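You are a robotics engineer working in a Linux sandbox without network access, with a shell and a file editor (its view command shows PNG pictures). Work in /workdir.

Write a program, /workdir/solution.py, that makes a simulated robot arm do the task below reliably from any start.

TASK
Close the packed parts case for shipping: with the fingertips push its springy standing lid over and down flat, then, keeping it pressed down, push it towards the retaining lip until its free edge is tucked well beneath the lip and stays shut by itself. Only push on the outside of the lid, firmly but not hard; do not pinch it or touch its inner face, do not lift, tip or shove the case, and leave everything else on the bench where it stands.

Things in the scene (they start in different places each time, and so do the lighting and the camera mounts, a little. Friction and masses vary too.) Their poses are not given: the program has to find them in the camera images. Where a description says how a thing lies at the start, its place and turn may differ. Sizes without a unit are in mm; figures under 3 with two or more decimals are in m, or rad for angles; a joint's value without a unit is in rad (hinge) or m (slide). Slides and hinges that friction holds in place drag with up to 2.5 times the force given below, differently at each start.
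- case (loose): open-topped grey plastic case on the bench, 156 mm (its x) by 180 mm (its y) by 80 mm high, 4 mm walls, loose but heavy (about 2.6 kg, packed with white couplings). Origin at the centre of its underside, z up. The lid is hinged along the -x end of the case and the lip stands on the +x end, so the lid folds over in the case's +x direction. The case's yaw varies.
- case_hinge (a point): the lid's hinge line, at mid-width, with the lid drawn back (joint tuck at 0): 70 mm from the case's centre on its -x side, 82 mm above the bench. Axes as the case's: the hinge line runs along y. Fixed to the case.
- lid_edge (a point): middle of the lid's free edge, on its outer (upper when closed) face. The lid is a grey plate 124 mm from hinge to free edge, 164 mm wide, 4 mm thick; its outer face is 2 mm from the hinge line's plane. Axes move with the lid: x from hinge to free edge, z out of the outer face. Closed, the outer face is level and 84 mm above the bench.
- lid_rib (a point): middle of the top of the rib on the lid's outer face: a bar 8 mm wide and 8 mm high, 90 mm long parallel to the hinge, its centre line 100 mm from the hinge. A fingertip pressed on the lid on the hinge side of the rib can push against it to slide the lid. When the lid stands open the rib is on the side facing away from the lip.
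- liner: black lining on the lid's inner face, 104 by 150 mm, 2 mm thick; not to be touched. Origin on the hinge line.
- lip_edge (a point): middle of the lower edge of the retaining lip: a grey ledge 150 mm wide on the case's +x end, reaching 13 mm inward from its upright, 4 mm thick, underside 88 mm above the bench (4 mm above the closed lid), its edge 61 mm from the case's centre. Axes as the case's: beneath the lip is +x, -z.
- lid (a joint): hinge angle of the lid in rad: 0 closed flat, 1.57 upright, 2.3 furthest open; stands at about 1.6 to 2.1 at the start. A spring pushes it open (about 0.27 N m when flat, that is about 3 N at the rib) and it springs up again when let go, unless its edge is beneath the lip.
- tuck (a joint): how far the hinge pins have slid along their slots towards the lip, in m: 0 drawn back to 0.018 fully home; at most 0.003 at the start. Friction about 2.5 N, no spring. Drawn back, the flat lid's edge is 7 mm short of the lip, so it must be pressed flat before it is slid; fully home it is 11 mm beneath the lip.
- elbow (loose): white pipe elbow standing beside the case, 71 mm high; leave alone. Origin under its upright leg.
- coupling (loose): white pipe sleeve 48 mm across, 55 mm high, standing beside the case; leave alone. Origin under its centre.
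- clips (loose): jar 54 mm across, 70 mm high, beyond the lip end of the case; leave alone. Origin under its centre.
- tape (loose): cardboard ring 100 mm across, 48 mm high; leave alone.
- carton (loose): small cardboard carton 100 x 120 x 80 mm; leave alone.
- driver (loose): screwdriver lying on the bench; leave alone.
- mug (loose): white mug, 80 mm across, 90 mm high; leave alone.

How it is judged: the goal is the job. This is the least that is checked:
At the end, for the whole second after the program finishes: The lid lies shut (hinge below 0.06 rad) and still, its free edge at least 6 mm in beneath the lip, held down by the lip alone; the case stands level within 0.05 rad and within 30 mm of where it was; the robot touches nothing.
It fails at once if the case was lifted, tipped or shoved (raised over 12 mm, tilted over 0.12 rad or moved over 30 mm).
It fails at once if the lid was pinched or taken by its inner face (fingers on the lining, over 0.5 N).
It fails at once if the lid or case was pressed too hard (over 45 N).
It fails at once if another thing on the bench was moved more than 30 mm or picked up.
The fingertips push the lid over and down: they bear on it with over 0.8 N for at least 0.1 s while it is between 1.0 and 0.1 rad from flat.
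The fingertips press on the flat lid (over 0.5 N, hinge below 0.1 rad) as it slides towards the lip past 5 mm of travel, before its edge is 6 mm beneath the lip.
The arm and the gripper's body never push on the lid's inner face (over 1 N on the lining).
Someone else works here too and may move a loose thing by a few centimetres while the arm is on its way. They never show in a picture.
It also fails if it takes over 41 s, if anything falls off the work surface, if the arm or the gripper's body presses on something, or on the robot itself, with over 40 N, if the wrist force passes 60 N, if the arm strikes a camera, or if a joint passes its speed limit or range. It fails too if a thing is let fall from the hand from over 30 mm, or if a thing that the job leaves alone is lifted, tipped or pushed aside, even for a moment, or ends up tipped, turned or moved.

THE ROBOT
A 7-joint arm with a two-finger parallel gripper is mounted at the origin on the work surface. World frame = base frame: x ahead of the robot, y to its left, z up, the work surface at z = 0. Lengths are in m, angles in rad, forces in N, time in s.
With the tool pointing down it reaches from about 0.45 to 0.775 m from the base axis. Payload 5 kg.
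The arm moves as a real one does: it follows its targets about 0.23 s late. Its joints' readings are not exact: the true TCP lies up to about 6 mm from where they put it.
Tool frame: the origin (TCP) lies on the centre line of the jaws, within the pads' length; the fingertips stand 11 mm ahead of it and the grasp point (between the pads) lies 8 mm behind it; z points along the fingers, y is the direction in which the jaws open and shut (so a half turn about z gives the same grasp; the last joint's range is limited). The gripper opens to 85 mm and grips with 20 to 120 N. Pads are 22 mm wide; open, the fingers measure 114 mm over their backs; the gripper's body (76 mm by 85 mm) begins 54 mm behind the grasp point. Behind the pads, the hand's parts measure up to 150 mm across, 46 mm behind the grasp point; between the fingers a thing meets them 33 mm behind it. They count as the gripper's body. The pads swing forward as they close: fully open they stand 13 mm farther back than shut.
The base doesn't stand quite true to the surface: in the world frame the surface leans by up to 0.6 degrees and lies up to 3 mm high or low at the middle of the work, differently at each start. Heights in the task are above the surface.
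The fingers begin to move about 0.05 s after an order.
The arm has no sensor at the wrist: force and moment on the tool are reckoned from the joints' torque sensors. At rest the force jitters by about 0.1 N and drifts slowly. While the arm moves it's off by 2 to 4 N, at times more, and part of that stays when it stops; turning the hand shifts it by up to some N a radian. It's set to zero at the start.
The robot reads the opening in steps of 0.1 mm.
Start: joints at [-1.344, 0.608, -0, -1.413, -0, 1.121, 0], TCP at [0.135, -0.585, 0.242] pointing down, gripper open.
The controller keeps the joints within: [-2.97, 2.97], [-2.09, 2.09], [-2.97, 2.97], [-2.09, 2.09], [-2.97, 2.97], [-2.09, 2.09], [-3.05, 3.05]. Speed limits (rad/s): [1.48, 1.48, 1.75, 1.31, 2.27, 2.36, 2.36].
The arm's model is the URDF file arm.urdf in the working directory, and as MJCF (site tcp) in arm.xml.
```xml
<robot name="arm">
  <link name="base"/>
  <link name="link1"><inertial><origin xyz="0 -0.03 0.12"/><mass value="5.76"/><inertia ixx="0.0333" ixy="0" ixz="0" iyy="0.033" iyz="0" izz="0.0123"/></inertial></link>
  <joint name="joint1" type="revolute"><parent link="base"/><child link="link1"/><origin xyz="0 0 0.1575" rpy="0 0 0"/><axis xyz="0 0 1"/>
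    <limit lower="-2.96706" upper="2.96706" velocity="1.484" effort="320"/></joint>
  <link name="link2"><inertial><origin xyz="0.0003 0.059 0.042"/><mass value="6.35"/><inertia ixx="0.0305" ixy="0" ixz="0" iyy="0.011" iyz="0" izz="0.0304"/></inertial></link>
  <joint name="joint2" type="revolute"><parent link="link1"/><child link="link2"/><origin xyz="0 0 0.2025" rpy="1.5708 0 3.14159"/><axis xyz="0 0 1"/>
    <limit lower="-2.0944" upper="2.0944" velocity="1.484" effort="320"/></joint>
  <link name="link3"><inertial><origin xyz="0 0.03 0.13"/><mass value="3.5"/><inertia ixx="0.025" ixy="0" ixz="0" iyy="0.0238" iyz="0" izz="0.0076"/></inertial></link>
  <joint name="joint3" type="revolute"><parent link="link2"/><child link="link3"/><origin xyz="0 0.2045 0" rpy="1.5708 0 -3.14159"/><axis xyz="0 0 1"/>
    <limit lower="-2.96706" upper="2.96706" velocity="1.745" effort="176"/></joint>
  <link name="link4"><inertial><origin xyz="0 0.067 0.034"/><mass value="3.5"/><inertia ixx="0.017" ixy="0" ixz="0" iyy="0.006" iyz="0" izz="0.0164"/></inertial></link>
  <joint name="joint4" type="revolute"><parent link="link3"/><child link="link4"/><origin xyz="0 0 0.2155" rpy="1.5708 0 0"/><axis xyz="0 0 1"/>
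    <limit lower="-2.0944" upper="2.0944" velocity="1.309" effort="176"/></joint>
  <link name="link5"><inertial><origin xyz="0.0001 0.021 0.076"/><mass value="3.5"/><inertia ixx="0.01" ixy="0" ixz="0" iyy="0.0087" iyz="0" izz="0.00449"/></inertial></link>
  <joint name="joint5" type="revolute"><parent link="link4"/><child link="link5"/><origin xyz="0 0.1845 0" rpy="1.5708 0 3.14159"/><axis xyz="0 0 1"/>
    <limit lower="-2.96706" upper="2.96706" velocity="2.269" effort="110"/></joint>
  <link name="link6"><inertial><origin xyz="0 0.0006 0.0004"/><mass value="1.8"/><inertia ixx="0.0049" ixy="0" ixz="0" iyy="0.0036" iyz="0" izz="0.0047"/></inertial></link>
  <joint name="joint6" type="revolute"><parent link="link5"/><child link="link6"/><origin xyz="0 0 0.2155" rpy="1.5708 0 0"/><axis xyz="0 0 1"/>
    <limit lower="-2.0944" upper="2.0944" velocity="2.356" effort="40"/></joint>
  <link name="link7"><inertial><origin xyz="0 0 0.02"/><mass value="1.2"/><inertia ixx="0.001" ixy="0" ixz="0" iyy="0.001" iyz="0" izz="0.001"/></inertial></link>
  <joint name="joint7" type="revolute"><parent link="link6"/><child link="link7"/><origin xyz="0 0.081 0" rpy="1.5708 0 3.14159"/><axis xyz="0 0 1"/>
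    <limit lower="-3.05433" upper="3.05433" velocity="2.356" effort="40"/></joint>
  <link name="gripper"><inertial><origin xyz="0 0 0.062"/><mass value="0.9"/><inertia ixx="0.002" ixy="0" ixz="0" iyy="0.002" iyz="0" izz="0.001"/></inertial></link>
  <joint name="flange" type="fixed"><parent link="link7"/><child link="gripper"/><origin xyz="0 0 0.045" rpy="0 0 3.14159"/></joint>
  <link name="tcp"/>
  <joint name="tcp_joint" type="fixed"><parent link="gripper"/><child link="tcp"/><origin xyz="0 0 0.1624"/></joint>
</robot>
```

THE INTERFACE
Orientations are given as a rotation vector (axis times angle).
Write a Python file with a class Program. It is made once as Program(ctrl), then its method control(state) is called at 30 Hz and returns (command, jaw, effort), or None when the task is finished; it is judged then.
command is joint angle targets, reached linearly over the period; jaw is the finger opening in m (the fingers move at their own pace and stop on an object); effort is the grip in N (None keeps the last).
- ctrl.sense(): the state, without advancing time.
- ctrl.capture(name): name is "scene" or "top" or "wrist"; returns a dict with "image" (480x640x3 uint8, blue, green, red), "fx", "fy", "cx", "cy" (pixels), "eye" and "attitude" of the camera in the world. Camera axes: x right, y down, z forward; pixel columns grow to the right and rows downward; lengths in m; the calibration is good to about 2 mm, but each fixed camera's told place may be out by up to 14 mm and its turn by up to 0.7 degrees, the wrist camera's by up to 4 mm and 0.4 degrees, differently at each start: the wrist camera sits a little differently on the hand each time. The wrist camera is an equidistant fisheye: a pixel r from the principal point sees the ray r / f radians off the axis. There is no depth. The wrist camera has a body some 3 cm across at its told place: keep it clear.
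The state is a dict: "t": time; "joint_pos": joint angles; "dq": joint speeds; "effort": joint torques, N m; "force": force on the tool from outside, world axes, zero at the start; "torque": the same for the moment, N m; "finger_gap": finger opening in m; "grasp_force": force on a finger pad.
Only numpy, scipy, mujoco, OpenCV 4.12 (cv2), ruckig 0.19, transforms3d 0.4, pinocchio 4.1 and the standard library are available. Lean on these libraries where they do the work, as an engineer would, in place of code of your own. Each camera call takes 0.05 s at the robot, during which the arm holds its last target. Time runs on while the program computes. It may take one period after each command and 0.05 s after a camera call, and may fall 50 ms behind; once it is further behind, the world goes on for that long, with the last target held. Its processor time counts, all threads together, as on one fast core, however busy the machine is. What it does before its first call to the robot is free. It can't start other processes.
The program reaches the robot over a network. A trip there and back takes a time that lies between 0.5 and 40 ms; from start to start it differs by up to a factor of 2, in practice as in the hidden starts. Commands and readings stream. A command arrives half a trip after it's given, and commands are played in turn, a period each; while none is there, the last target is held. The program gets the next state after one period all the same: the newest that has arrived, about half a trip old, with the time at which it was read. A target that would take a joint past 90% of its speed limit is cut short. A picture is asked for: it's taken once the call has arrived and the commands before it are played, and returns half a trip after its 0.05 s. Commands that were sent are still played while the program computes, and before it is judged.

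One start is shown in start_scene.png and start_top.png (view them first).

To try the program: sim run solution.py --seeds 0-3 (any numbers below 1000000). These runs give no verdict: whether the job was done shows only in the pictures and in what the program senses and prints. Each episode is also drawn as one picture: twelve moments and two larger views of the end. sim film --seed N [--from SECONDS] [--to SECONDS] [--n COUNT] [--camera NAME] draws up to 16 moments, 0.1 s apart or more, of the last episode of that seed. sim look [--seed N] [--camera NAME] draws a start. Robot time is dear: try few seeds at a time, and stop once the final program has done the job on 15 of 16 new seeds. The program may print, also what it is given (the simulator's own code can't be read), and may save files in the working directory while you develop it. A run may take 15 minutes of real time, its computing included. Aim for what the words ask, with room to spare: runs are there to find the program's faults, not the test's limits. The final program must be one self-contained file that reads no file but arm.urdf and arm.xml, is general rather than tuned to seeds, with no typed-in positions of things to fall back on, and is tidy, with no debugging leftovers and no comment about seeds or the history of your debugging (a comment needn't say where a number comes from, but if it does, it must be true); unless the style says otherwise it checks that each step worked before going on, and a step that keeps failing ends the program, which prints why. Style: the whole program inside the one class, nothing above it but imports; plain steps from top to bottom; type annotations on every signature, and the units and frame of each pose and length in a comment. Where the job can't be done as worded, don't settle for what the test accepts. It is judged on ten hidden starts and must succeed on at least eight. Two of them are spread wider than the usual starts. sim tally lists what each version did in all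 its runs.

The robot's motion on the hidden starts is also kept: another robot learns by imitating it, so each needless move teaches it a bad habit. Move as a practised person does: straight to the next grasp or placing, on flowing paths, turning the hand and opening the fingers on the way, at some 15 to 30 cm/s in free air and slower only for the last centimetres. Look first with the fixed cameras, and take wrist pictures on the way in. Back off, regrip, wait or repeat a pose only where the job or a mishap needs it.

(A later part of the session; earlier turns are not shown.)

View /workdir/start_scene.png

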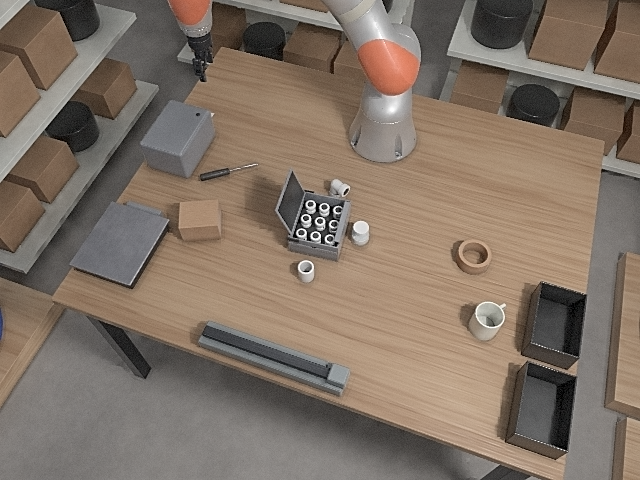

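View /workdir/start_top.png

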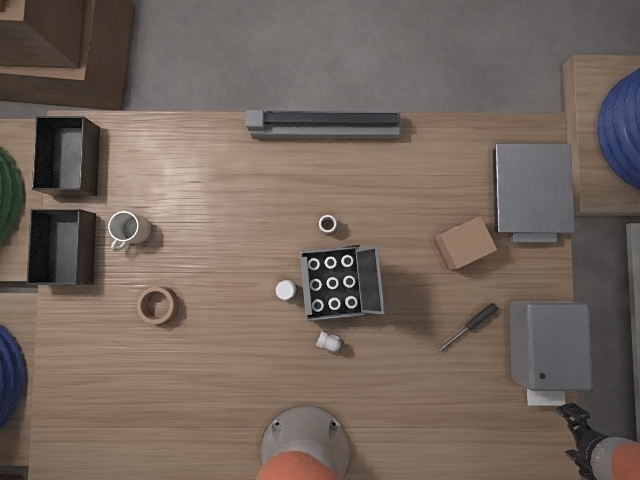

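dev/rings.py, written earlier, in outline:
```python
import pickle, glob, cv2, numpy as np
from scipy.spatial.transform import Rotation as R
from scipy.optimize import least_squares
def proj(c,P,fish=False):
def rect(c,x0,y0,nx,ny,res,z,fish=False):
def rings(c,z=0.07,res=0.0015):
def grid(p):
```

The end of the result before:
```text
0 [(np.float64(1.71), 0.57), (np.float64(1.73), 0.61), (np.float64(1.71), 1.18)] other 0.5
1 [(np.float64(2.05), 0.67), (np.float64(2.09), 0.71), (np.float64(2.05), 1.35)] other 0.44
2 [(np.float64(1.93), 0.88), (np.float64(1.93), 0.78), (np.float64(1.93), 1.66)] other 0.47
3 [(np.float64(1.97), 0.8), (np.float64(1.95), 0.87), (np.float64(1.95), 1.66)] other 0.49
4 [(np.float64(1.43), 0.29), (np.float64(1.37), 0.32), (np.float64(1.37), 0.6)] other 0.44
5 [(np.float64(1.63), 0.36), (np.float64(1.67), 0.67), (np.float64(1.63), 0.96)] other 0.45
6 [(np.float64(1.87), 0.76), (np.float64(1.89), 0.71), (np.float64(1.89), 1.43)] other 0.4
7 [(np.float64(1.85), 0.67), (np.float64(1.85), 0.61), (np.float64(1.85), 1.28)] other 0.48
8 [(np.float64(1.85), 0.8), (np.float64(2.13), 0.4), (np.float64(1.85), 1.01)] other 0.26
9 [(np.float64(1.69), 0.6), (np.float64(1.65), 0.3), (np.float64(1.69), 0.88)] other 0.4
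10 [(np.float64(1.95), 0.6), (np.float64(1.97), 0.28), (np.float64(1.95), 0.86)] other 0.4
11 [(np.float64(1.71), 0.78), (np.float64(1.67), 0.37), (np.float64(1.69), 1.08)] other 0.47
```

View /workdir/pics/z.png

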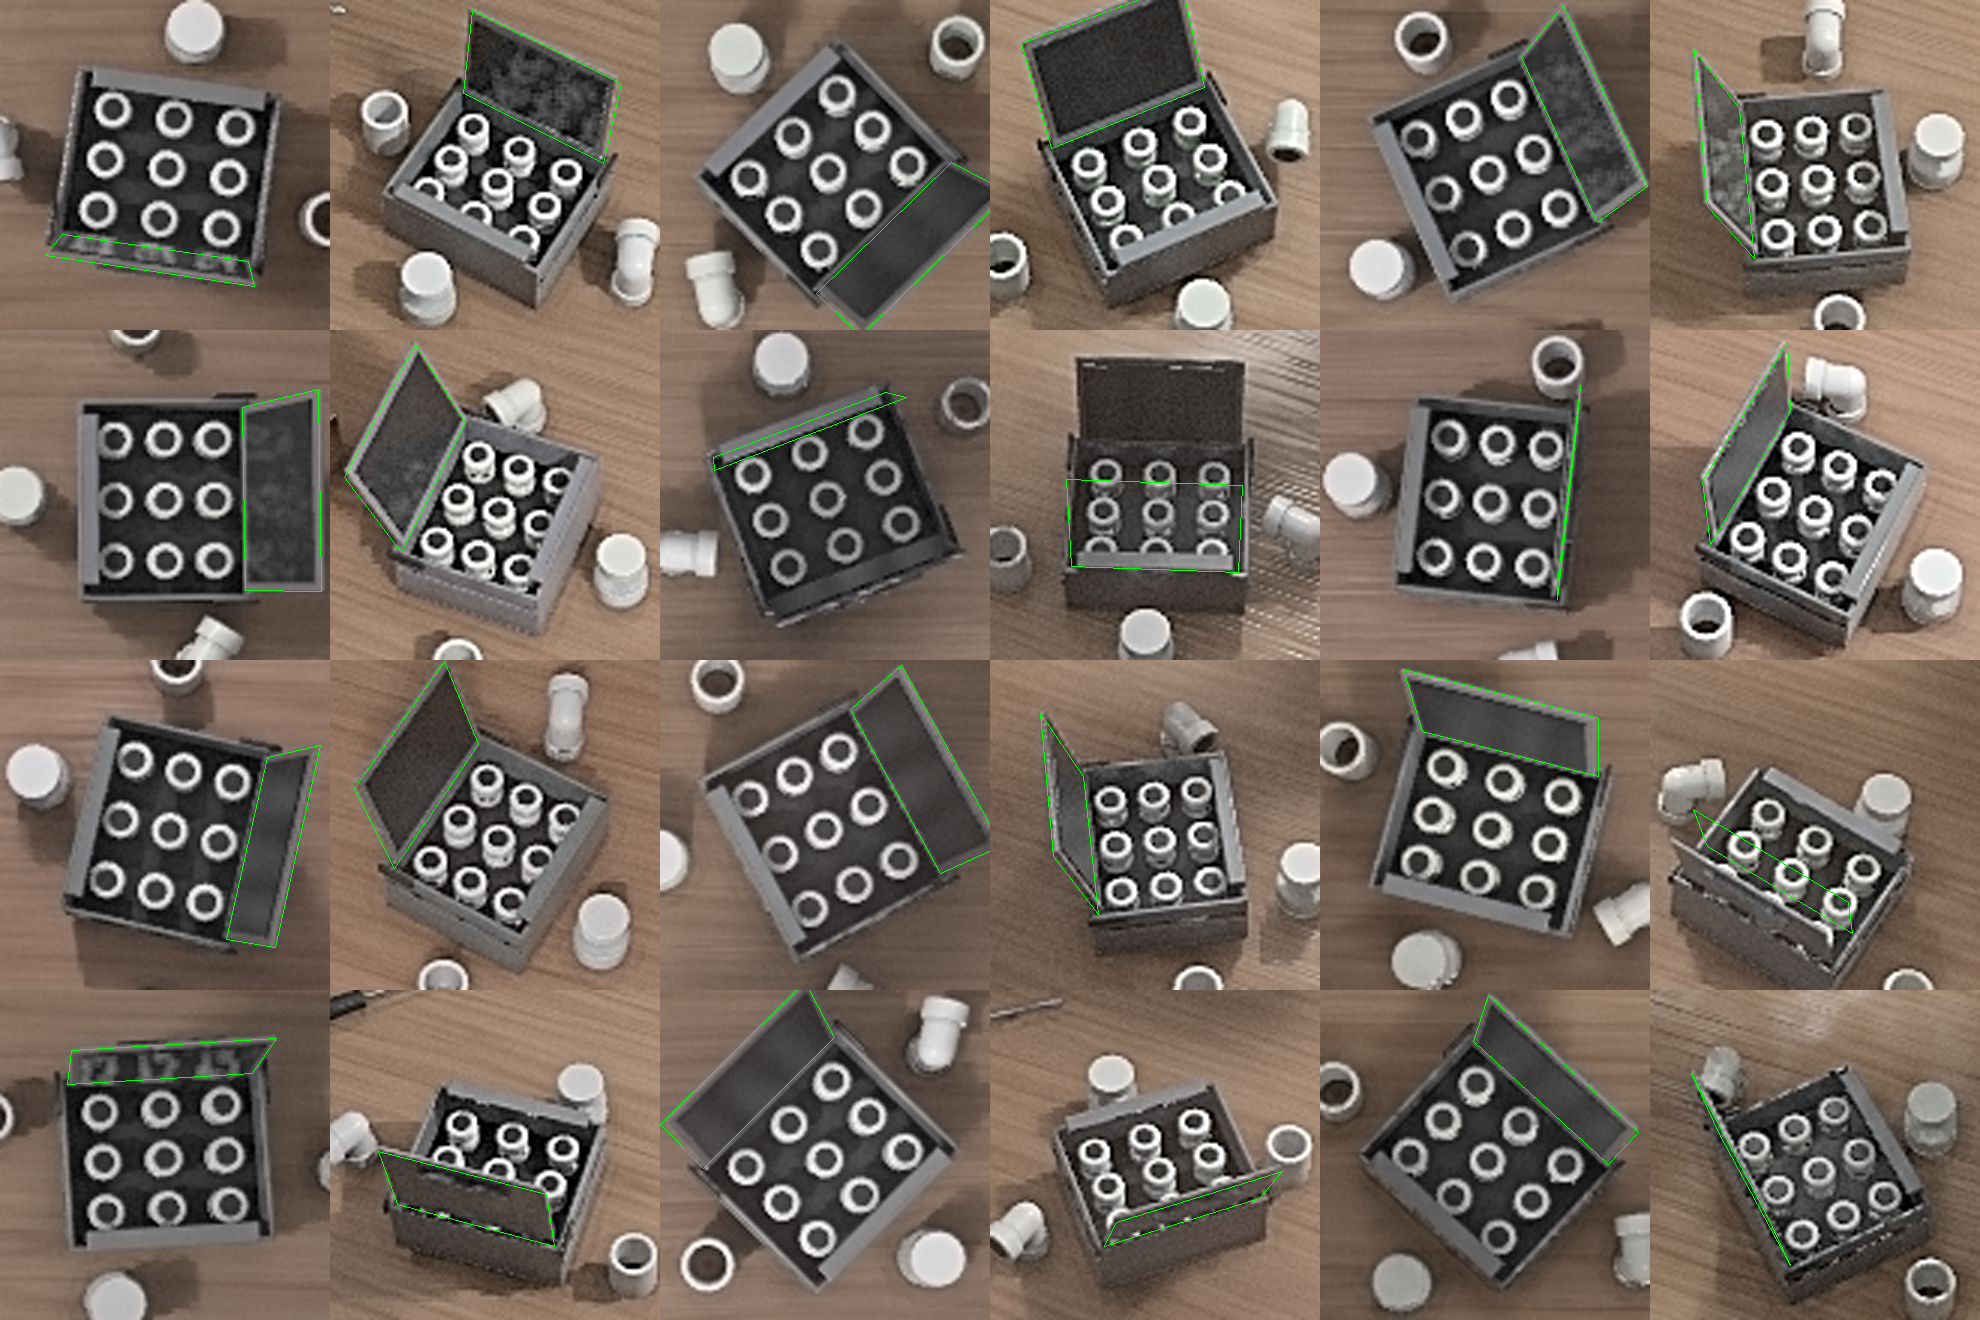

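```bash
cd /workdir; cat > solution.py <<'E'
import collections.abc
import typing

import cv2
import mujoco
import numpy as np
from scipy.interpolate import BSpline
from scipy.optimize import least_squares, lsq_linear
from scipy.spatial.transform import Rotation


class Program:
    Command = tuple[np.ndarray, float, float]
    Motion = collections.abc.Generator[Command, None, typing.Any]

    PERIOD = 1 / 30
    HINGE = np.array([-0.070, 0.0, 0.082])
    LID_LENGTH, LID_WIDTH, LID_FACE = 0.124, 0.164, 0.002
    RINGS = np.array([(0.0444 * i, 0.0545 * j, 0.075) for i in (-1, 0, 1) for j in (-1, 0, 1)])
    LID_ANGLES = np.arange(1.5, 2.33, 0.02)
    TIP = np.array([0.011, 0.0, 0.011])
    LOWER = np.array([-2.9, -2.04, -2.9, -2.05, -2.9, -2.04, -3.0])
    UPPER = np.array([2.9, 2.04, 2.9, -0.55, 2.9, 2.04, 3.0])
    JOINT_SPEED = 0.8 * np.array([1.48, 1.48, 1.75, 1.31, 2.27, 2.36, 2.36])
    LEAN = 0.26

    def __init__(self, ctrl: typing.Any) -> None:
        self.ctrl = ctrl
        self.model = mujoco.MjModel.from_xml_path("arm.xml")
        self.data = mujoco.MjData(self.model)
        self.speed = 0.0
        self.steps = self.job()

    def control(self, state):
        self.state = state
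        try:
            return next(self.steps, None)
        except RuntimeError as reason:
            print("Stopped:", reason)
            return None

    def job(self):
        self.q = np.array(self.state["joint_pos"])
        self.find_case()
        yield from self.reach_behind_lid()
        yield from self.fold_lid()
        yield from self.press_flat()
        yield from self.slide_home()
        yield from self.lift_off()

    def find_case(self):
        top, scene = self.capture("top"), self.capture("scene")
        rings = self.find_rings(top, np.array([0.55, 0.0, 0.0]), 0.38)
        if len(rings) < 6:
            raise RuntimeError("no case")
        guesses = [np.array([*ring[:2], 0.0, yaw]) for ring in rings for yaw in np.arange(0, np.pi, 0.06)]
        guess = min(guesses, key=lambda g: np.minimum(self.ring_gaps(g, rings).min(0), 0.01).sum())
        case = self.fit_rings(top, guess, rings, False)
        case = max(case, case + [0, 0, 0, np.pi], key=lambda c: self.lip_evidence(top, c))
        self.evidence = self.lid_evidence(top, case)
        self.case, self.lid = case, self.LID_ANGLES[self.evidence.argmax()]
        other = self.locate(scene)
        if other is not None:
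            self.evidence += self.lid_evidence(scene, other)
            self.case, self.lid = 0.6 * case + 0.4 * other, self.LID_ANGLES[self.evidence.argmax()]
        print("fixed", case, other, self.lid)

    def look(self):
        view = self.capture("wrist")
        case = self.locate(view)
        if case is not None:
            e = self.lid_evidence(view, case)
            self.evidence += e
            self.case, self.lid = case, self.LID_ANGLES[self.evidence.argmax()]
            print("wrist %.2f" % self.state["t"], case.round(4), self.lid.round(2), self.LID_ANGLES[e.argmax()].round(2), e.max().round(2))
        else:
            print("wrist none")

    def approach_path(self, start, start_yaw, aim):
        case, lid = aim[:4], aim[4]
        edge = self.lid_points(lid, self.LID_LENGTH, 0.0, self.LID_FACE)
        behind = min(edge[0], self.HINGE[0] - 0.012) - 0.03
        top = self.HINGE + [0, 0, 0.090]
        low = min(top[2], edge[2] - 0.02)
        near = self.to_world(case, [(behind, 0, 0.32), (behind, 0, 0.23), (behind, 0, low), ((behind + top[0]) / 2, 0, (low + top[2]) / 2), top])
        ends = np.array([start, near[0]])
        bearing, radius = np.arctan2(ends[:, 1], ends[:, 0]), np.hypot(ends[:, 0], ends[:, 1])
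        far = [(r * np.cos(b), r * np.sin(b), z) for b, r, z in zip(np.linspace(*bearing, 4)[1:3], np.linspace(*radius, 4)[1:3], (0.29, 0.32))]
        points = np.array([start, *far, *near])
        yaws = start_yaw + (case[3] - start_yaw) * np.array([0, 0.3, 0.85, 1, 1, 1, 1, 1])
        leans = self.LEAN * np.array([0, 0.3, 0.85, 1, 1, 1, 1, 1])
        return self.spline(np.c_[points, yaws, leans])

    @staticmethod
    def spline(points):
        knots = np.r_[[0] * 3, np.linspace(0, 1, len(points) - 2), [1] * 3]
        return BSpline(knots, points, 3)

    def reach_behind_lid(self):
        start, axes = self.forward(self.q)
        start_yaw = np.arctan2(axes[1, 0], axes[0, 0])
        hinge = self.to_world(self.case, self.HINGE)
        bearing = np.arctan2(hinge[1], hinge[0])
        self.case[3] = bearing + (self.case[3] - bearing + np.pi) % (2 * np.pi) - np.pi
        aim = np.r_[self.case, self.lid]
        rate = np.zeros(5)
        looks = [0.3, 0.42, 0.52, 0.62, 0.75, 0.9]
        u = 0.0
        while u < 1:
            rate += self.PERIOD * (36 * (np.r_[self.case, self.lid] - aim) - 12 * rate)
            aim += self.PERIOD * rate
            path = self.approach_path(start, start_yaw, aim)
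            u = self.advance(path, u, lambda v: np.interp(v, [0.45, 0.8], [0.3, 0.1]), 0.1)
            yield self.command(path(u))
            if looks and u > looks[0]:
                looks.pop(0)
                self.look()
        self.aim = aim[:4]

    def fold_lid(self):
        share = np.linspace(0, 1, 14)
        angle, radius = np.pi / 2 * (1 - share) + 0.14 * share, 0.090 - 0.005 * share
        points = self.to_world(self.aim + share[:, None][-1] * 0, self.lid_points(angle, radius, 0.0, 0.0))
        points += share[:, None] * (self.case - self.aim)[:3]
        path = self.spline(np.c_[points, np.full(14, self.aim[3]), self.LEAN * (1 - share)])
        yield from self.follow(path, 0.13, 0.015)

    def press_flat(self):
        rest = self.state["force"][2]
        pose = self.pose.copy()
        for k in range(90):
            pose[2] -= self.PERIOD * 0.010
            yield self.command(pose)
            if k == 10:
                rest = self.state["force"][2]
            if k > 10 and self.state["force"][2] - rest > 3:
                break
        self.rest = rest
        for k in range(15):
            pose[2] += self.PERIOD * np.clip(0.0006 * (self.state["force"][2] - rest - 6), -0.01, 0.01)
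            yield self.command(pose)
        self.capture("wrist")

    def slide_home(self):
        pose = self.pose.copy()
        ahead = np.array([np.cos(self.case[3]), np.sin(self.case[3]), 0])
        f0 = self.state["force"] @ ahead
        for k in range(70):
            pose[:3] += self.PERIOD * 0.015 * ahead
            pose[2] += self.PERIOD * np.clip(0.0006 * (self.state["force"][2] - self.rest - 6), -0.01, 0.01)
            yield self.command(pose)
            if f0 - self.state["force"] @ ahead > 16:
                break
        for k in range(10):
            yield self.command(pose)
        self.capture("wrist")

    def lift_off(self):
        back = -np.array([np.cos(self.case[3]), np.sin(self.case[3]), 0, 0, 0])
        up = np.array([0, 0, 1, 0, 0])
        self.speed = 0.0
        path = self.spline(self.pose + np.outer([0, 0.004, 0.008, 0.008], back) + np.outer([0, 0.01, 0.04, 0.08], up))
        yield from self.follow(path, 0.2, 0.0)
        for k in range(8):
            yield self.command(self.pose)
        self.capture("wrist")

    def follow(self, path, cruise, final):
        u = 0.0
        while u < 1:
            u = self.advance(path, u, lambda v: cruise + 0 * v, final)
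            yield self.command(path(u))

    def advance(self, path, u, cruise, final):
        acceleration = 0.5
        ahead = np.linspace(u, 1, 200)
        poses = path(ahead)
        step = np.diff(poses, axis=0)
        length = np.r_[0, np.cumsum(np.maximum(np.linalg.norm(step[:, :3], axis=1), 0.16 * np.abs(step[:, 3])))]
        limit = np.r_[cruise(ahead[:-1]), final]
        self.speed = min(self.speed + acceleration * self.PERIOD, np.sqrt(limit ** 2 + 2 * acceleration * length).min())
        return float(np.interp(self.speed * self.PERIOD, length, ahead))

    def forward(self, q):
        self.data.qpos[:] = q
        mujoco.mj_kinematics(self.model, self.data)
        axes = self.data.site("tcp").xmat.reshape(3, 3).copy()
        return self.data.site("tcp").xpos + axes @ self.TIP, axes

    def command(self, pose):
        self.pose = np.array(pose)
        wanted = Rotation.from_euler("ZYX", [pose[3], -pose[4], np.pi]).as_matrix()
        lower = np.maximum(self.LOWER, self.q - self.JOINT_SPEED * self.PERIOD)
        upper = np.minimum(self.UPPER, self.q + self.JOINT_SPEED * self.PERIOD)
        weight = np.diag([1.0, 0.3, 1.0]) @ wanted.T
        q = self.q.copy()
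        for _ in range(2):
            tip, axes = self.forward(q)
            mujoco.mj_comPos(self.model, self.data)
            linear, angular = np.zeros((2, 3, 7))
            mujoco.mj_jac(self.model, self.data, linear, angular, tip, self.model.body("gripper").id)
            turn = Rotation.from_matrix(wanted @ axes.T).as_rotvec()
            rows = np.vstack([100 * linear, weight @ angular, 0.03 * np.eye(7)[[2]], 0.03 * np.eye(7)])
            errors = np.r_[100 * (pose[:3] - tip), weight @ turn, -0.03 * q[2], self.q - q]
            errors[-7:] *= 0.03
            q += lsq_linear(rows, errors, (lower - q, upper - q), method="bvls").x
        self.q = q
        return q, 0.0, 40.0

    @staticmethod
    def to_world(case, points):
        c, s = np.cos(case[3]), np.sin(case[3])
        return np.asarray(points) @ np.array([[c, s, 0], [-s, c, 0], [0, 0, 1]]) + case[:3]

    @staticmethod
    def to_case(case, points):
        c, s = np.cos(case[3]), np.sin(case[3])
        return (points - case[:3]) @ np.array([[c, -s, 0], [s, c, 0], [0, 0, 1]])

    def capture(self, name):
        view = dict(self.ctrl.capture(name))
        view["axes"] = Rotation.from_rotvec(view["attitude"]).as_matrix()
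        view["fisheye"] = name == "wrist"
        return view

    @staticmethod
    def project(view, points):
        x, y, z = np.moveaxis((points - view["eye"]) @ view["axes"], -1, 0)
        r = np.maximum(np.hypot(x, y), 1e-9)
        scale = np.arctan2(r, z) / r if view["fisheye"] else 1 / z
        return np.stack([view["cx"] + view["fx"] * x * scale, view["cy"] + view["fy"] * y * scale], -1)

    @staticmethod
    def sample(image, pixels):
        return cv2.remap(image, pixels.astype(np.float32), None, cv2.INTER_LINEAR)

    def find_rings(self, view, centre, reach):
        step, half = 0.0015, 13
        ticks = np.arange(-reach, reach, step)
        plane = np.stack(np.broadcast_arrays(ticks[None], ticks[:, None], self.RINGS[0, 2]), -1) + centre
        flat = self.sample(view["image"], self.project(view, plane))[..., 0].astype(np.float32)
        radius = step * np.hypot(*np.mgrid[-half:half + 1, -half:half + 1])
        ring = cv2.GaussianBlur(((radius > 0.0095) & (radius < 0.016)).astype(np.float32), (0, 0), 1)
        match = cv2.matchTemplate(flat, ring, cv2.TM_CCOEFF_NORMED)
        peaks = (match == cv2.dilate(match, np.ones((15, 15)))) & (match > 0.65)
        found = []
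        for j, i in np.argwhere(peaks[1:-1, 1:-1]) + 1:
            shift = [0.5 * (a - c) / (a - 2 * b + c - 1e-9) for a, b, c in (match[j, i - 1:i + 2], match[j - 1:j + 2, i])]
            found.append(plane[j + half, i + half] + step * np.array([*shift, 0.0]))
        return np.reshape(found, (-1, 3))

    def ring_gaps(self, case, rings):
        return np.linalg.norm(self.to_world(case, self.RINGS) - rings[:, None], axis=2)

    def fit_rings(self, view, guess, rings, with_height):
        gaps = self.ring_gaps(guess, rings)
        seen = gaps.min(0) < 0.009
        pixels = self.project(view, rings[gaps.argmin(0)[seen]])
        free = np.array([1, 1, with_height, 1])
        fit = least_squares(lambda d: (self.project(view, self.to_world(guess + free * d, self.RINGS[seen])) - pixels).ravel(), np.zeros(4), loss="soft_l1", f_scale=0.5)
        return guess + free * fit.x

    def rings_in_sight(self, view, case):
        pixels = self.project(view, self.to_world(case, self.RINGS))
        eye = self.to_case(case, view["eye"])
        edge = self.lid_points(self.lid, self.LID_LENGTH, 0.0, 0.0)
        shadow = eye[0] + (edge[0] - eye[0]) * (eye[2] - self.RINGS[0, 2]) / (eye[2] - edge[2])
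        return np.all((pixels > 20) & (pixels < [620, 460]), 1) & (self.RINGS[:, 0] > shadow + 0.008)

    def locate(self, view):
        rings = self.find_rings(view, self.case[:3], 0.16)
        best, guess = -np.inf, None
        for turn in np.arange(-0.36, 0.37, 0.09):
            turned = self.case + [0, 0, 0, turn]
            grid = self.to_world(turned, self.RINGS)
            shifts = (rings[:, None] - grid).reshape(-1, 3)
            gaps = np.linalg.norm(grid[None, :, None] + shifts[:, None, None] - rings, axis=3).min(2, initial=1.0)
            for shift, gap in zip(shifts, gaps):
                if (gap < 0.009).sum() < 5:
                    continue
                case = turned + [*shift, 0]
                missing = self.rings_in_sight(view, case) & (gap >= 0.009)
                score = np.maximum(1 - gap / 0.018, 0)[gap < 0.009].sum() - missing.sum() - 10 * np.linalg.norm(shift)
                if score > best:
                    best, guess = score, case
        return None if guess is None else self.fit_rings(view, guess, rings, view["fisheye"])

    def lid_points(self, angles, along, across, out):
        c, s = np.cos(angles), np.sin(angles)
        return self.HINGE + np.stack(np.broadcast_arrays(along * c - out * s, across, along * s + out * c), -1)

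    def lip_evidence(self, view, case):
        x, y = np.meshgrid(np.linspace(0.064, 0.074, 4), np.linspace(-0.068, 0.068, 24))
        band = self.sample(view["image"], self.project(view, self.to_world(case, np.dstack([x, y, 0 * x + 0.092]))))
        return np.percentile(band[..., 0], 15)

    def lid_evidence(self, view, case):
        image = cv2.GaussianBlur(view["image"], (0, 0), 0.8)
        n = 16
        side, width = np.linspace(0.04, self.LID_LENGTH, n), np.linspace(-0.5, 0.5, 2*n) * self.LID_WIDTH
        along = np.r_[side, np.full(2*n, self.LID_LENGTH), side]
        across = np.r_[np.full(n, width[0]), width, np.full(n, width[-1])]
        angles = self.LID_ANGLES[:, None]
        px = lambda a, b, o: self.project(view, self.to_world(case, self.lid_points(angles, a, b, o)))
        rim = px(along, across, 0.0)
        is_edge = np.r_[np.zeros(n), np.ones(2*n), np.zeros(n)]
        tangent = px(along + 0.001 * (1 - is_edge), across + 0.001 * is_edge, 0.0) - rim
        normal = tangent[..., ::-1] * [1, -1] / np.linalg.norm(tangent, axis=-1, keepdims=True)
        normal *= np.sign(np.sum(normal * (rim - rim.mean(1, keepdims=True)), -1, keepdims=True))
        thick = np.abs(np.sum(normal * (px(along, across, self.LID_FACE) - rim), -1, keepdims=True))
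        margin = 4.0 if view["fisheye"] else 1.7
        inside, outside = (self.sample(image, rim + (thick + d) * normal) + 8.0 for d in (-margin, margin))
        warmth = [(c[..., 2] - c[..., 0]) / c.sum(-1) for c in (inside, outside)]
        colour = np.clip((warmth[1] - warmth[0]) / 0.08, -1, 1)
        shade = np.clip(np.abs(np.log(outside.sum(-1) / inside.sum(-1))) / 0.3, 0, 1)
        box = np.array([(x, y, z) for x in (-.078, .078) for y in (-.09, .09) for z in (0, .08)])
        mask = np.zeros(image.shape[:2], np.uint8)
        cv2.fillConvexPoly(mask, cv2.convexHull(self.project(view, self.to_world(case, box)).round().astype(np.int32)), 1)
        over = self.sample(cv2.dilate(mask, np.ones((3, 3))), rim)
        return np.mean(np.where(over, 0.4 * shade, np.minimum(colour + 0.7 * shade, 1)), 1)
E
cat > dev/t_lid.py <<'E'
import sys,time; sys.path[:0]=[".","dev"]
from rings import *
from solution import Program
np.set_printoptions(precision=3,suppress=True,linewidth=150)
class C:
    def __init__(s,d): s.d=d
    def capture(s,n): return s.d[n]
for n,f in enumerate(sorted(glob.glob("data/g_*.pkl"))):
    P=Program(C(pickle.load(open(f,"rb")))); t=time.process_time(); P.find_case(); print("   ",round(time.process_time()-t,3),P.evidence.max().round(2))
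c=dict(fx=456.45,fy=456.45,cx=323.6,cy=238.4,eye=np.array([0.465,-0.045,1.29]),attitude=np.array([-2.18,2.19,-0.07]))
o=[]
for k in range(4,44):
    c["image"]=cv2.imread(f"pics/look_{k}.png")
    P=Program(C({"top":c})); v=P.capture("top"); g,_,_=grid(P.find_rings(v,np.array([.55,0,0]),.38))
    e=[P.lip_evidence(v,np.array([g[0],g[1],0,g[2]+a])) for a in(0,np.pi)]
    a=np.pi*np.argmax(e); ev=P.lid_evidence(v,np.array([g[0],g[1],0,g[2]+a]))
    o.append("%d:%d/%d %.2f"%(np.degrees(g[2]+a),max(e),min(e),P.LID_ANGLES[ev.argmax()]))
print(o)
E
python3 dev/t_lid.py
cat > dev/t_kin.py <<'E'
import sys,time; sys.path[:0]=["."]
import numpy as np
from solution import Program
np.set_printoptions(precision=2,suppress=True,linewidth=170)
q0=np.array([-1.344,0.608,0,-1.413,0,1.121,0])
def run(hr,hb,psi,lid):
    P=Program(None); P.q=q0.copy(); P.state={"t":0,"force":np.zeros(3),"joint_pos":q0}
    yaw=hb+psi; P.case=np.array([hr*np.cos(hb)+.07*np.cos(yaw),hr*np.sin(hb)+.07*np.sin(yaw),0,yaw]); P.lid=lid
    P.look=lambda *a:None
    Q=[];E=[];L=[];clear=1;n1=0
    for k,g in enumerate((P.reach_behind_lid(),P.fold_lid())):
        for c in g:
            Q.append(c[0]); tip,ax=P.forward(c[0]); E.append(np.linalg.norm(tip-P.pose[:3]))
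            t=P.to_case(P.case,tip); z=P.to_case(P.case,tip+ax[:,2])-t; x=P.to_case(P.case,tip+ax[:,0])-t
            L.append((np.arctan2(z[0],-z[2]),np.arctan2(z[1],-z[2]),np.arctan2(x[1],x[0])))
            e=P.lid_points(lid,.124,0,.002)
            if k==0 and t[2]>e[2] and abs(t[1])<.11: clear=min(clear,np.hypot(max(e[0]-t[0],t[0]-.022-e[0],0),t[2]-e[2]))
        if k==0:n1=len(Q)
    Q=np.array(Q);L=np.array(L);V=np.abs(np.diff(Q,axis=0))*30
    print("r%.2f b%.1f psi%.2f lid%.1f"%(hr,hb,psi,lid),"T %.1f %.1f"%(n1/30,len(Q)/30),"err %.1f"%(1e3*max(E)),"clear %.0f"%(1e3*clear),"att touch",L[n1-10],"flat",L[-1],"v",(V.max(0)/P.JOINT_SPEED).max().round(2),"acc",(np.abs(np.diff(Q,2,axis=0))*900).max(0).round(0),"q3 %.2f"%Q[-1,2])
for hr,psis in((.43,(0,.6,1.57,-1.57)),(.55,(0,1.57,-1.57,2.5,-2.5,3.14,-3.14)),(.70,(1.57,2.4,3.1,-3.1)),(.49,(3.1,))):
    for psi in psis:
        for hb,lid in((-.4,1.6),(.5,2.15)): run(hr,hb,psi,lid)
E
python3 dev/t_kin.py
```

```text
fixed [ 0.517 -0.048  0.     6.136] [ 0.509 -0.031  0.     6.143] 1.7000000000000002
    0.065 1.59
fixed [0.64  0.031 0.    0.789] [0.671 0.022 0.    0.793] 2.0400000000000005
    0.056 1.87
fixed [0.622 0.043 0.    2.005] [0.608 0.049 0.    2.013] 1.9200000000000004
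    0.058 1.87
fixed [ 0.549 -0.155  0.     1.592] [ 0.562 -0.144  0.     1.594] 1.9600000000000004
    0.068 1.93
fixed [ 0.57  -0.074  0.     0.333] [ 0.562 -0.082  0.     0.343] 1.7400000000000002
    0.057 1.36
fixed [0.667 0.08  0.    1.451] [0.672 0.071 0.    1.469] 1.62
    0.058 1.34
fixed [0.545 0.001 0.    1.379] [0.534 0.017 0.    1.369] 1.8600000000000003
    0.054 1.9
fixed [ 0.546 -0.122  0.     2.088] [ 0.563 -0.12   0.     2.093] 1.8400000000000003
    0.056 1.62
fixed [0.55  0.162 0.    2.912] [0.578 0.161 0.    2.914] 1.8000000000000003
    0.053 1.32
fixed [ 0.546 -0.158  0.     3.214] [ 0.537 -0.151  0.     3.222] 1.7000000000000002
    0.063 1.22
fixed [ 0.497 -0.144  0.     3.892] [ 0.511 -0.13   0.     3.892] 1.9200000000000004
    0.063 1.11
fixed [ 0.612 -0.07   0.     2.396] [ 0.626 -0.084  0.     2.4  ] 1.6800000000000002
    0.066 1.41
['311:117/62 1.66', '352:132/40 2.00', '261:116/39 1.86', '88:127/45 1.66', '277:128/35 1.98', '54:134/59 1.90', '60:117/30 1.72', '10:142/31 1.92', '23:142/45 1.78', '286:106/71 1.96', '134:130/26 2.04', '115:98/46 1.80', '275:117/48 1.88', '323:115/49 2.04', '118:114/47 2.00', '44:119/38 2.02', '36:107/51 1.52', '205:122/22 1.98', '318:126/33 1.90', '268:140/49 2.04', '293:143/49 1.82', '317:108/38 1.78', '287:110/46 1.96', '105:125/49 1.88', '275:116/83 2.12', '256:123/43 1.86', '328:137/45 1.76', '212:117/37 1.90', '29:93/47 1.78', '24:126/37 1.70', '214:126/20 1.80', '39:98/41 1.98', '59:128/92 1.70', '96:114/49 1.66', '279:119/49 1.86', '79:127/44 1.78', '121:141/39 1.92', '145:116/38 1.70', '58:133/56 1.72', '329:141/91 1.70']
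r0.43 b-0.4 psi0.00 lid1.6 T 3.0 4.0 err 0.0 clear 36 att touch [-0.07 -0.    0.  ] flat [ 0. -0. -0.] v 0.62 acc [ 4.  8.  1. 12.  3. 20.  5.] q3 0.00
r0.43 b0.5 psi0.00 lid2.1 T 4.6 5.7 err 0.0 clear 26 att touch [-0.07 -0.    0.  ] flat [ 0. -0. -0.] v 0.75 acc [ 4.  7.  1. 12.  4. 20.  5.] q3 0.00
r0.43 b-0.4 psi0.60 lid1.6 T 2.9 3.9 err 0.0 clear 36 att touch [-0.04  0.02 -0.  ] flat [0. 0. 0.] v 1.0 acc [20. 10. 15. 12. 23. 14. 27.] q3 -0.01
r0.43 b0.5 psi0.60 lid2.1 T 4.5 5.5 err 0.0 clear 24 att touch [-0.04  0.02 -0.  ] flat [0. 0. 0.] v 0.96 acc [ 6.  4.  3.  7. 11. 12. 13.] q3 -0.01
r0.43 b-0.4 psi1.57 lid1.6 T 2.9 3.9 err 0.0 clear 36 att touch [0.26 0.   0.  ] flat [0. 0. 0.] v 0.91 acc [ 7.  3.  1.  1.  7.  4. 10.] q3 -0.01
r0.43 b0.5 psi1.57 lid2.1 T 4.5 5.6 err 0.0 clear 25 att touch [0.26 0.   0.  ] flat [0. 0. 0.] v 0.66 acc [ 9.  2.  1.  2.  7.  5. 13.] q3 -0.01
r0.43 b-0.4 psi-1.57 lid1.6 T 3.1 4.2 err 0.0 clear 36 att touch [ 0.26 -0.   -0.  ] flat [ 0. -0. -0.] v 0.69 acc [ 9.  2.  1.  2.  7.  5. 13.] q3 0.01
r0.43 b0.5 psi-1.57 lid2.1 T 5.2 6.2 err 0.0 clear 25 att touch [ 0.26 -0.   -0.  ] flat [ 0. -0. -0.] v 0.64 acc [ 8.  1.  1.  2.  7.  5. 11.] q3 0.01
r0.55 b-0.4 psi0.00 lid1.6 T 3.0 4.1 err 0.0 clear 36 att touch [ 0.26 -0.   -0.  ] flat [ 0. -0. -0.] v 0.58 acc [ 3.  6.  0. 11.  1. 12.  3.] q3 0.00
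r0.55 b0.5 psi0.00 lid2.1 T 4.9 5.9 err 0.0 clear 25 att touch [0.26 0.   0.  ] flat [ 0. -0. -0.] v 0.63 acc [ 4.  5.  1.  8.  1. 10.  3.] q3 0.00
r0.55 b-0.4 psi1.57 lid1.6 T 3.0 4.0 err 0.0 clear 36 att touch [0.26 0.   0.  ] flat [0. 0. 0.] v 0.88 acc [10.  2.  1.  2.  6.  5. 11.] q3 -0.01
r0.55 b0.5 psi1.57 lid2.1 T 4.9 5.9 err 0.0 clear 25 att touch [0.26 0.   0.  ] flat [0. 0. 0.] v 0.57 acc [ 8.  1.  2.  2.  6.  4. 10.] q3 -0.01
r0.55 b-0.4 psi-1.57 lid1.6 T 3.2 4.2 err 0.0 clear 36 att touch [ 0.26 -0.   -0.  ] flat [ 0. -0. -0.] v 0.63 acc [6. 1. 2. 2. 6. 4. 8.] q3 0.01
r0.55 b0.5 psi-1.57 lid2.1 T 5.4 6.5 err 0.0 clear 25 att touch [ 0.26 -0.   -0.  ] flat [ 0. -0. -0.] v 0.54 acc [7. 1. 2. 3. 6. 4. 9.] q3 0.01
r0.55 b-0.4 psi2.50 lid1.6 T 3.3 4.3 err 0.0 clear 36 att touch [0.26 0.   0.  ] flat [ 0. -0.  0.] v 0.88 acc [ 4.  8.  1. 15.  2. 13.  4.] q3 -0.01
r0.55 b0.5 psi2.50 lid2.1 T 5.2 6.2 err 0.0 clear 25 att touch [0.26 0.   0.  ] flat [ 0. -0.  0.] v 0.66 acc [ 4.  7.  1. 12.  2. 11.  3.] q3 -0.01
r0.55 b-0.4 psi-2.50 lid1.6 T 3.2 4.2 err 0.0 clear 36 att touch [ 0.26 -0.   -0.  ] flat [ 0.  0. -0.] v 0.91 acc [ 4.  7.  0. 13.  2. 12.  4.] q3 0.01
r0.55 b0.5 psi-2.50 lid2.1 T 5.5 6.6 err 0.0 clear 26 att touch [ 0.26 -0.   -0.  ] flat [ 0.  0. -0.] v 0.61 acc [ 4.  9.  0. 15.  2. 13.  4.] q3 0.01
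r0.55 b-0.4 psi3.14 lid1.6 T 3.5 4.6 err 0.0 clear 36 att touch [ 0.26  0.   -0.  ] flat [-0.  0. -0.] v 1.0 acc [17.  6. 34.  9. 21. 11. 20.] q3 0.18
r0.55 b0.5 psi3.14 lid2.1 T 5.4 6.4 err 0.0 clear 25 att touch [ 0.26  0.   -0.  ] flat [-0.  0. -0.] v 0.74 acc [13.  6. 27. 11. 17. 12. 10.] q3 0.18
r0.55 b-0.4 psi-3.14 lid1.6 T 3.1 4.2 err 0.0 clear 36 att touch [ 0.26 -0.    0.  ] flat [-0. -0.  0.] v 1.0 acc [19.  9. 34. 16. 19. 14. 22.] q3 -0.18
r0.55 b0.5 psi-3.14 lid2.1 T 5.4 6.4 err 0.0 clear 25 att touch [ 0.26 -0.    0.  ] flat [-0. -0.  0.] v 1.0 acc [13.  6. 33. 10. 23. 12. 13.] q3 -0.18
r0.70 b-0.4 psi1.57 lid1.6 T 3.2 4.2 err 0.0 clear 36 att touch [0.26 0.   0.  ] flat [0. 0. 0.] v 0.76 acc [8. 2. 2. 4. 5. 4. 8.] q3 -0.01
r0.70 b0.5 psi1.57 lid2.1 T 5.3 6.4 err 0.0 clear 24 att touch [0.26 0.   0.  ] flat [0. 0. 0.] v 0.48 acc [7. 2. 2. 4. 5. 4. 7.] q3 -0.01
r0.70 b-0.4 psi2.40 lid1.6 T 3.4 4.4 err 0.0 clear 36 att touch [ 0.23 -0.   -0.  ] flat [0. 0. 0.] v 1.0 acc [ 4. 17.  3. 28.  8. 25.  3.] q3 -0.01
r0.70 b0.5 psi2.40 lid2.1 T 5.6 6.7 err 0.0 clear 25 att touch [ 0.23 -0.   -0.  ] flat [0. 0. 0.] v 1.0 acc [ 3. 11.  2. 20.  5. 16.  1.] q3 -0.01
r0.70 b-0.4 psi3.10 lid1.6 T 3.6 4.7 err 0.0 clear 36 att touch [ 0.14  0.   -0.  ] flat [-0.  0. -0.] v 1.0 acc [ 8. 11. 27. 21. 22. 17.  9.] q3 0.15
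r0.70 b0.5 psi3.10 lid2.1 T 5.9 6.9 err 0.0 clear 24 att touch [ 0.15  0.   -0.  ] flat [-0.  0. -0.] v 1.0 acc [ 6. 11. 21. 21. 18. 17.  6.] q3 0.15
r0.70 b-0.4 psi-3.10 lid1.6 T 3.4 4.4 err 0.0 clear 37 att touch [ 0.14 -0.    0.  ] flat [-0. -0.  0.] v 1.0 acc [ 8. 18. 26. 31. 22. 27. 17.] q3 -0.15
r0.70 b0.5 psi-3.10 lid2.1 T 5.9 6.9 err 0.0 clear 25 att touch [ 0.14 -0.    0.  ] flat [-0. -0.  0.] v 1.0 acc [10. 13. 29. 22. 25. 19.  7.] q3 -0.15
r0.49 b-0.4 psi3.10 lid1.6 T 3.5 4.5 err 0.0 clear 36 att touch [ 0.26  0.   -0.  ] flat [ 0.03  0.   -0.  ] v 1.0 acc [24.  8. 39. 12. 20. 14. 20.] q3 0.13
r0.49 b0.5 psi3.10 lid2.1 T 5.2 6.3 err 0.0 clear 25 att touch [ 0.26  0.   -0.  ] flat [ 0.03  0.   -0.  ] v 0.73 acc [14.  7. 25. 12. 13. 14. 10.] q3 0.13
```

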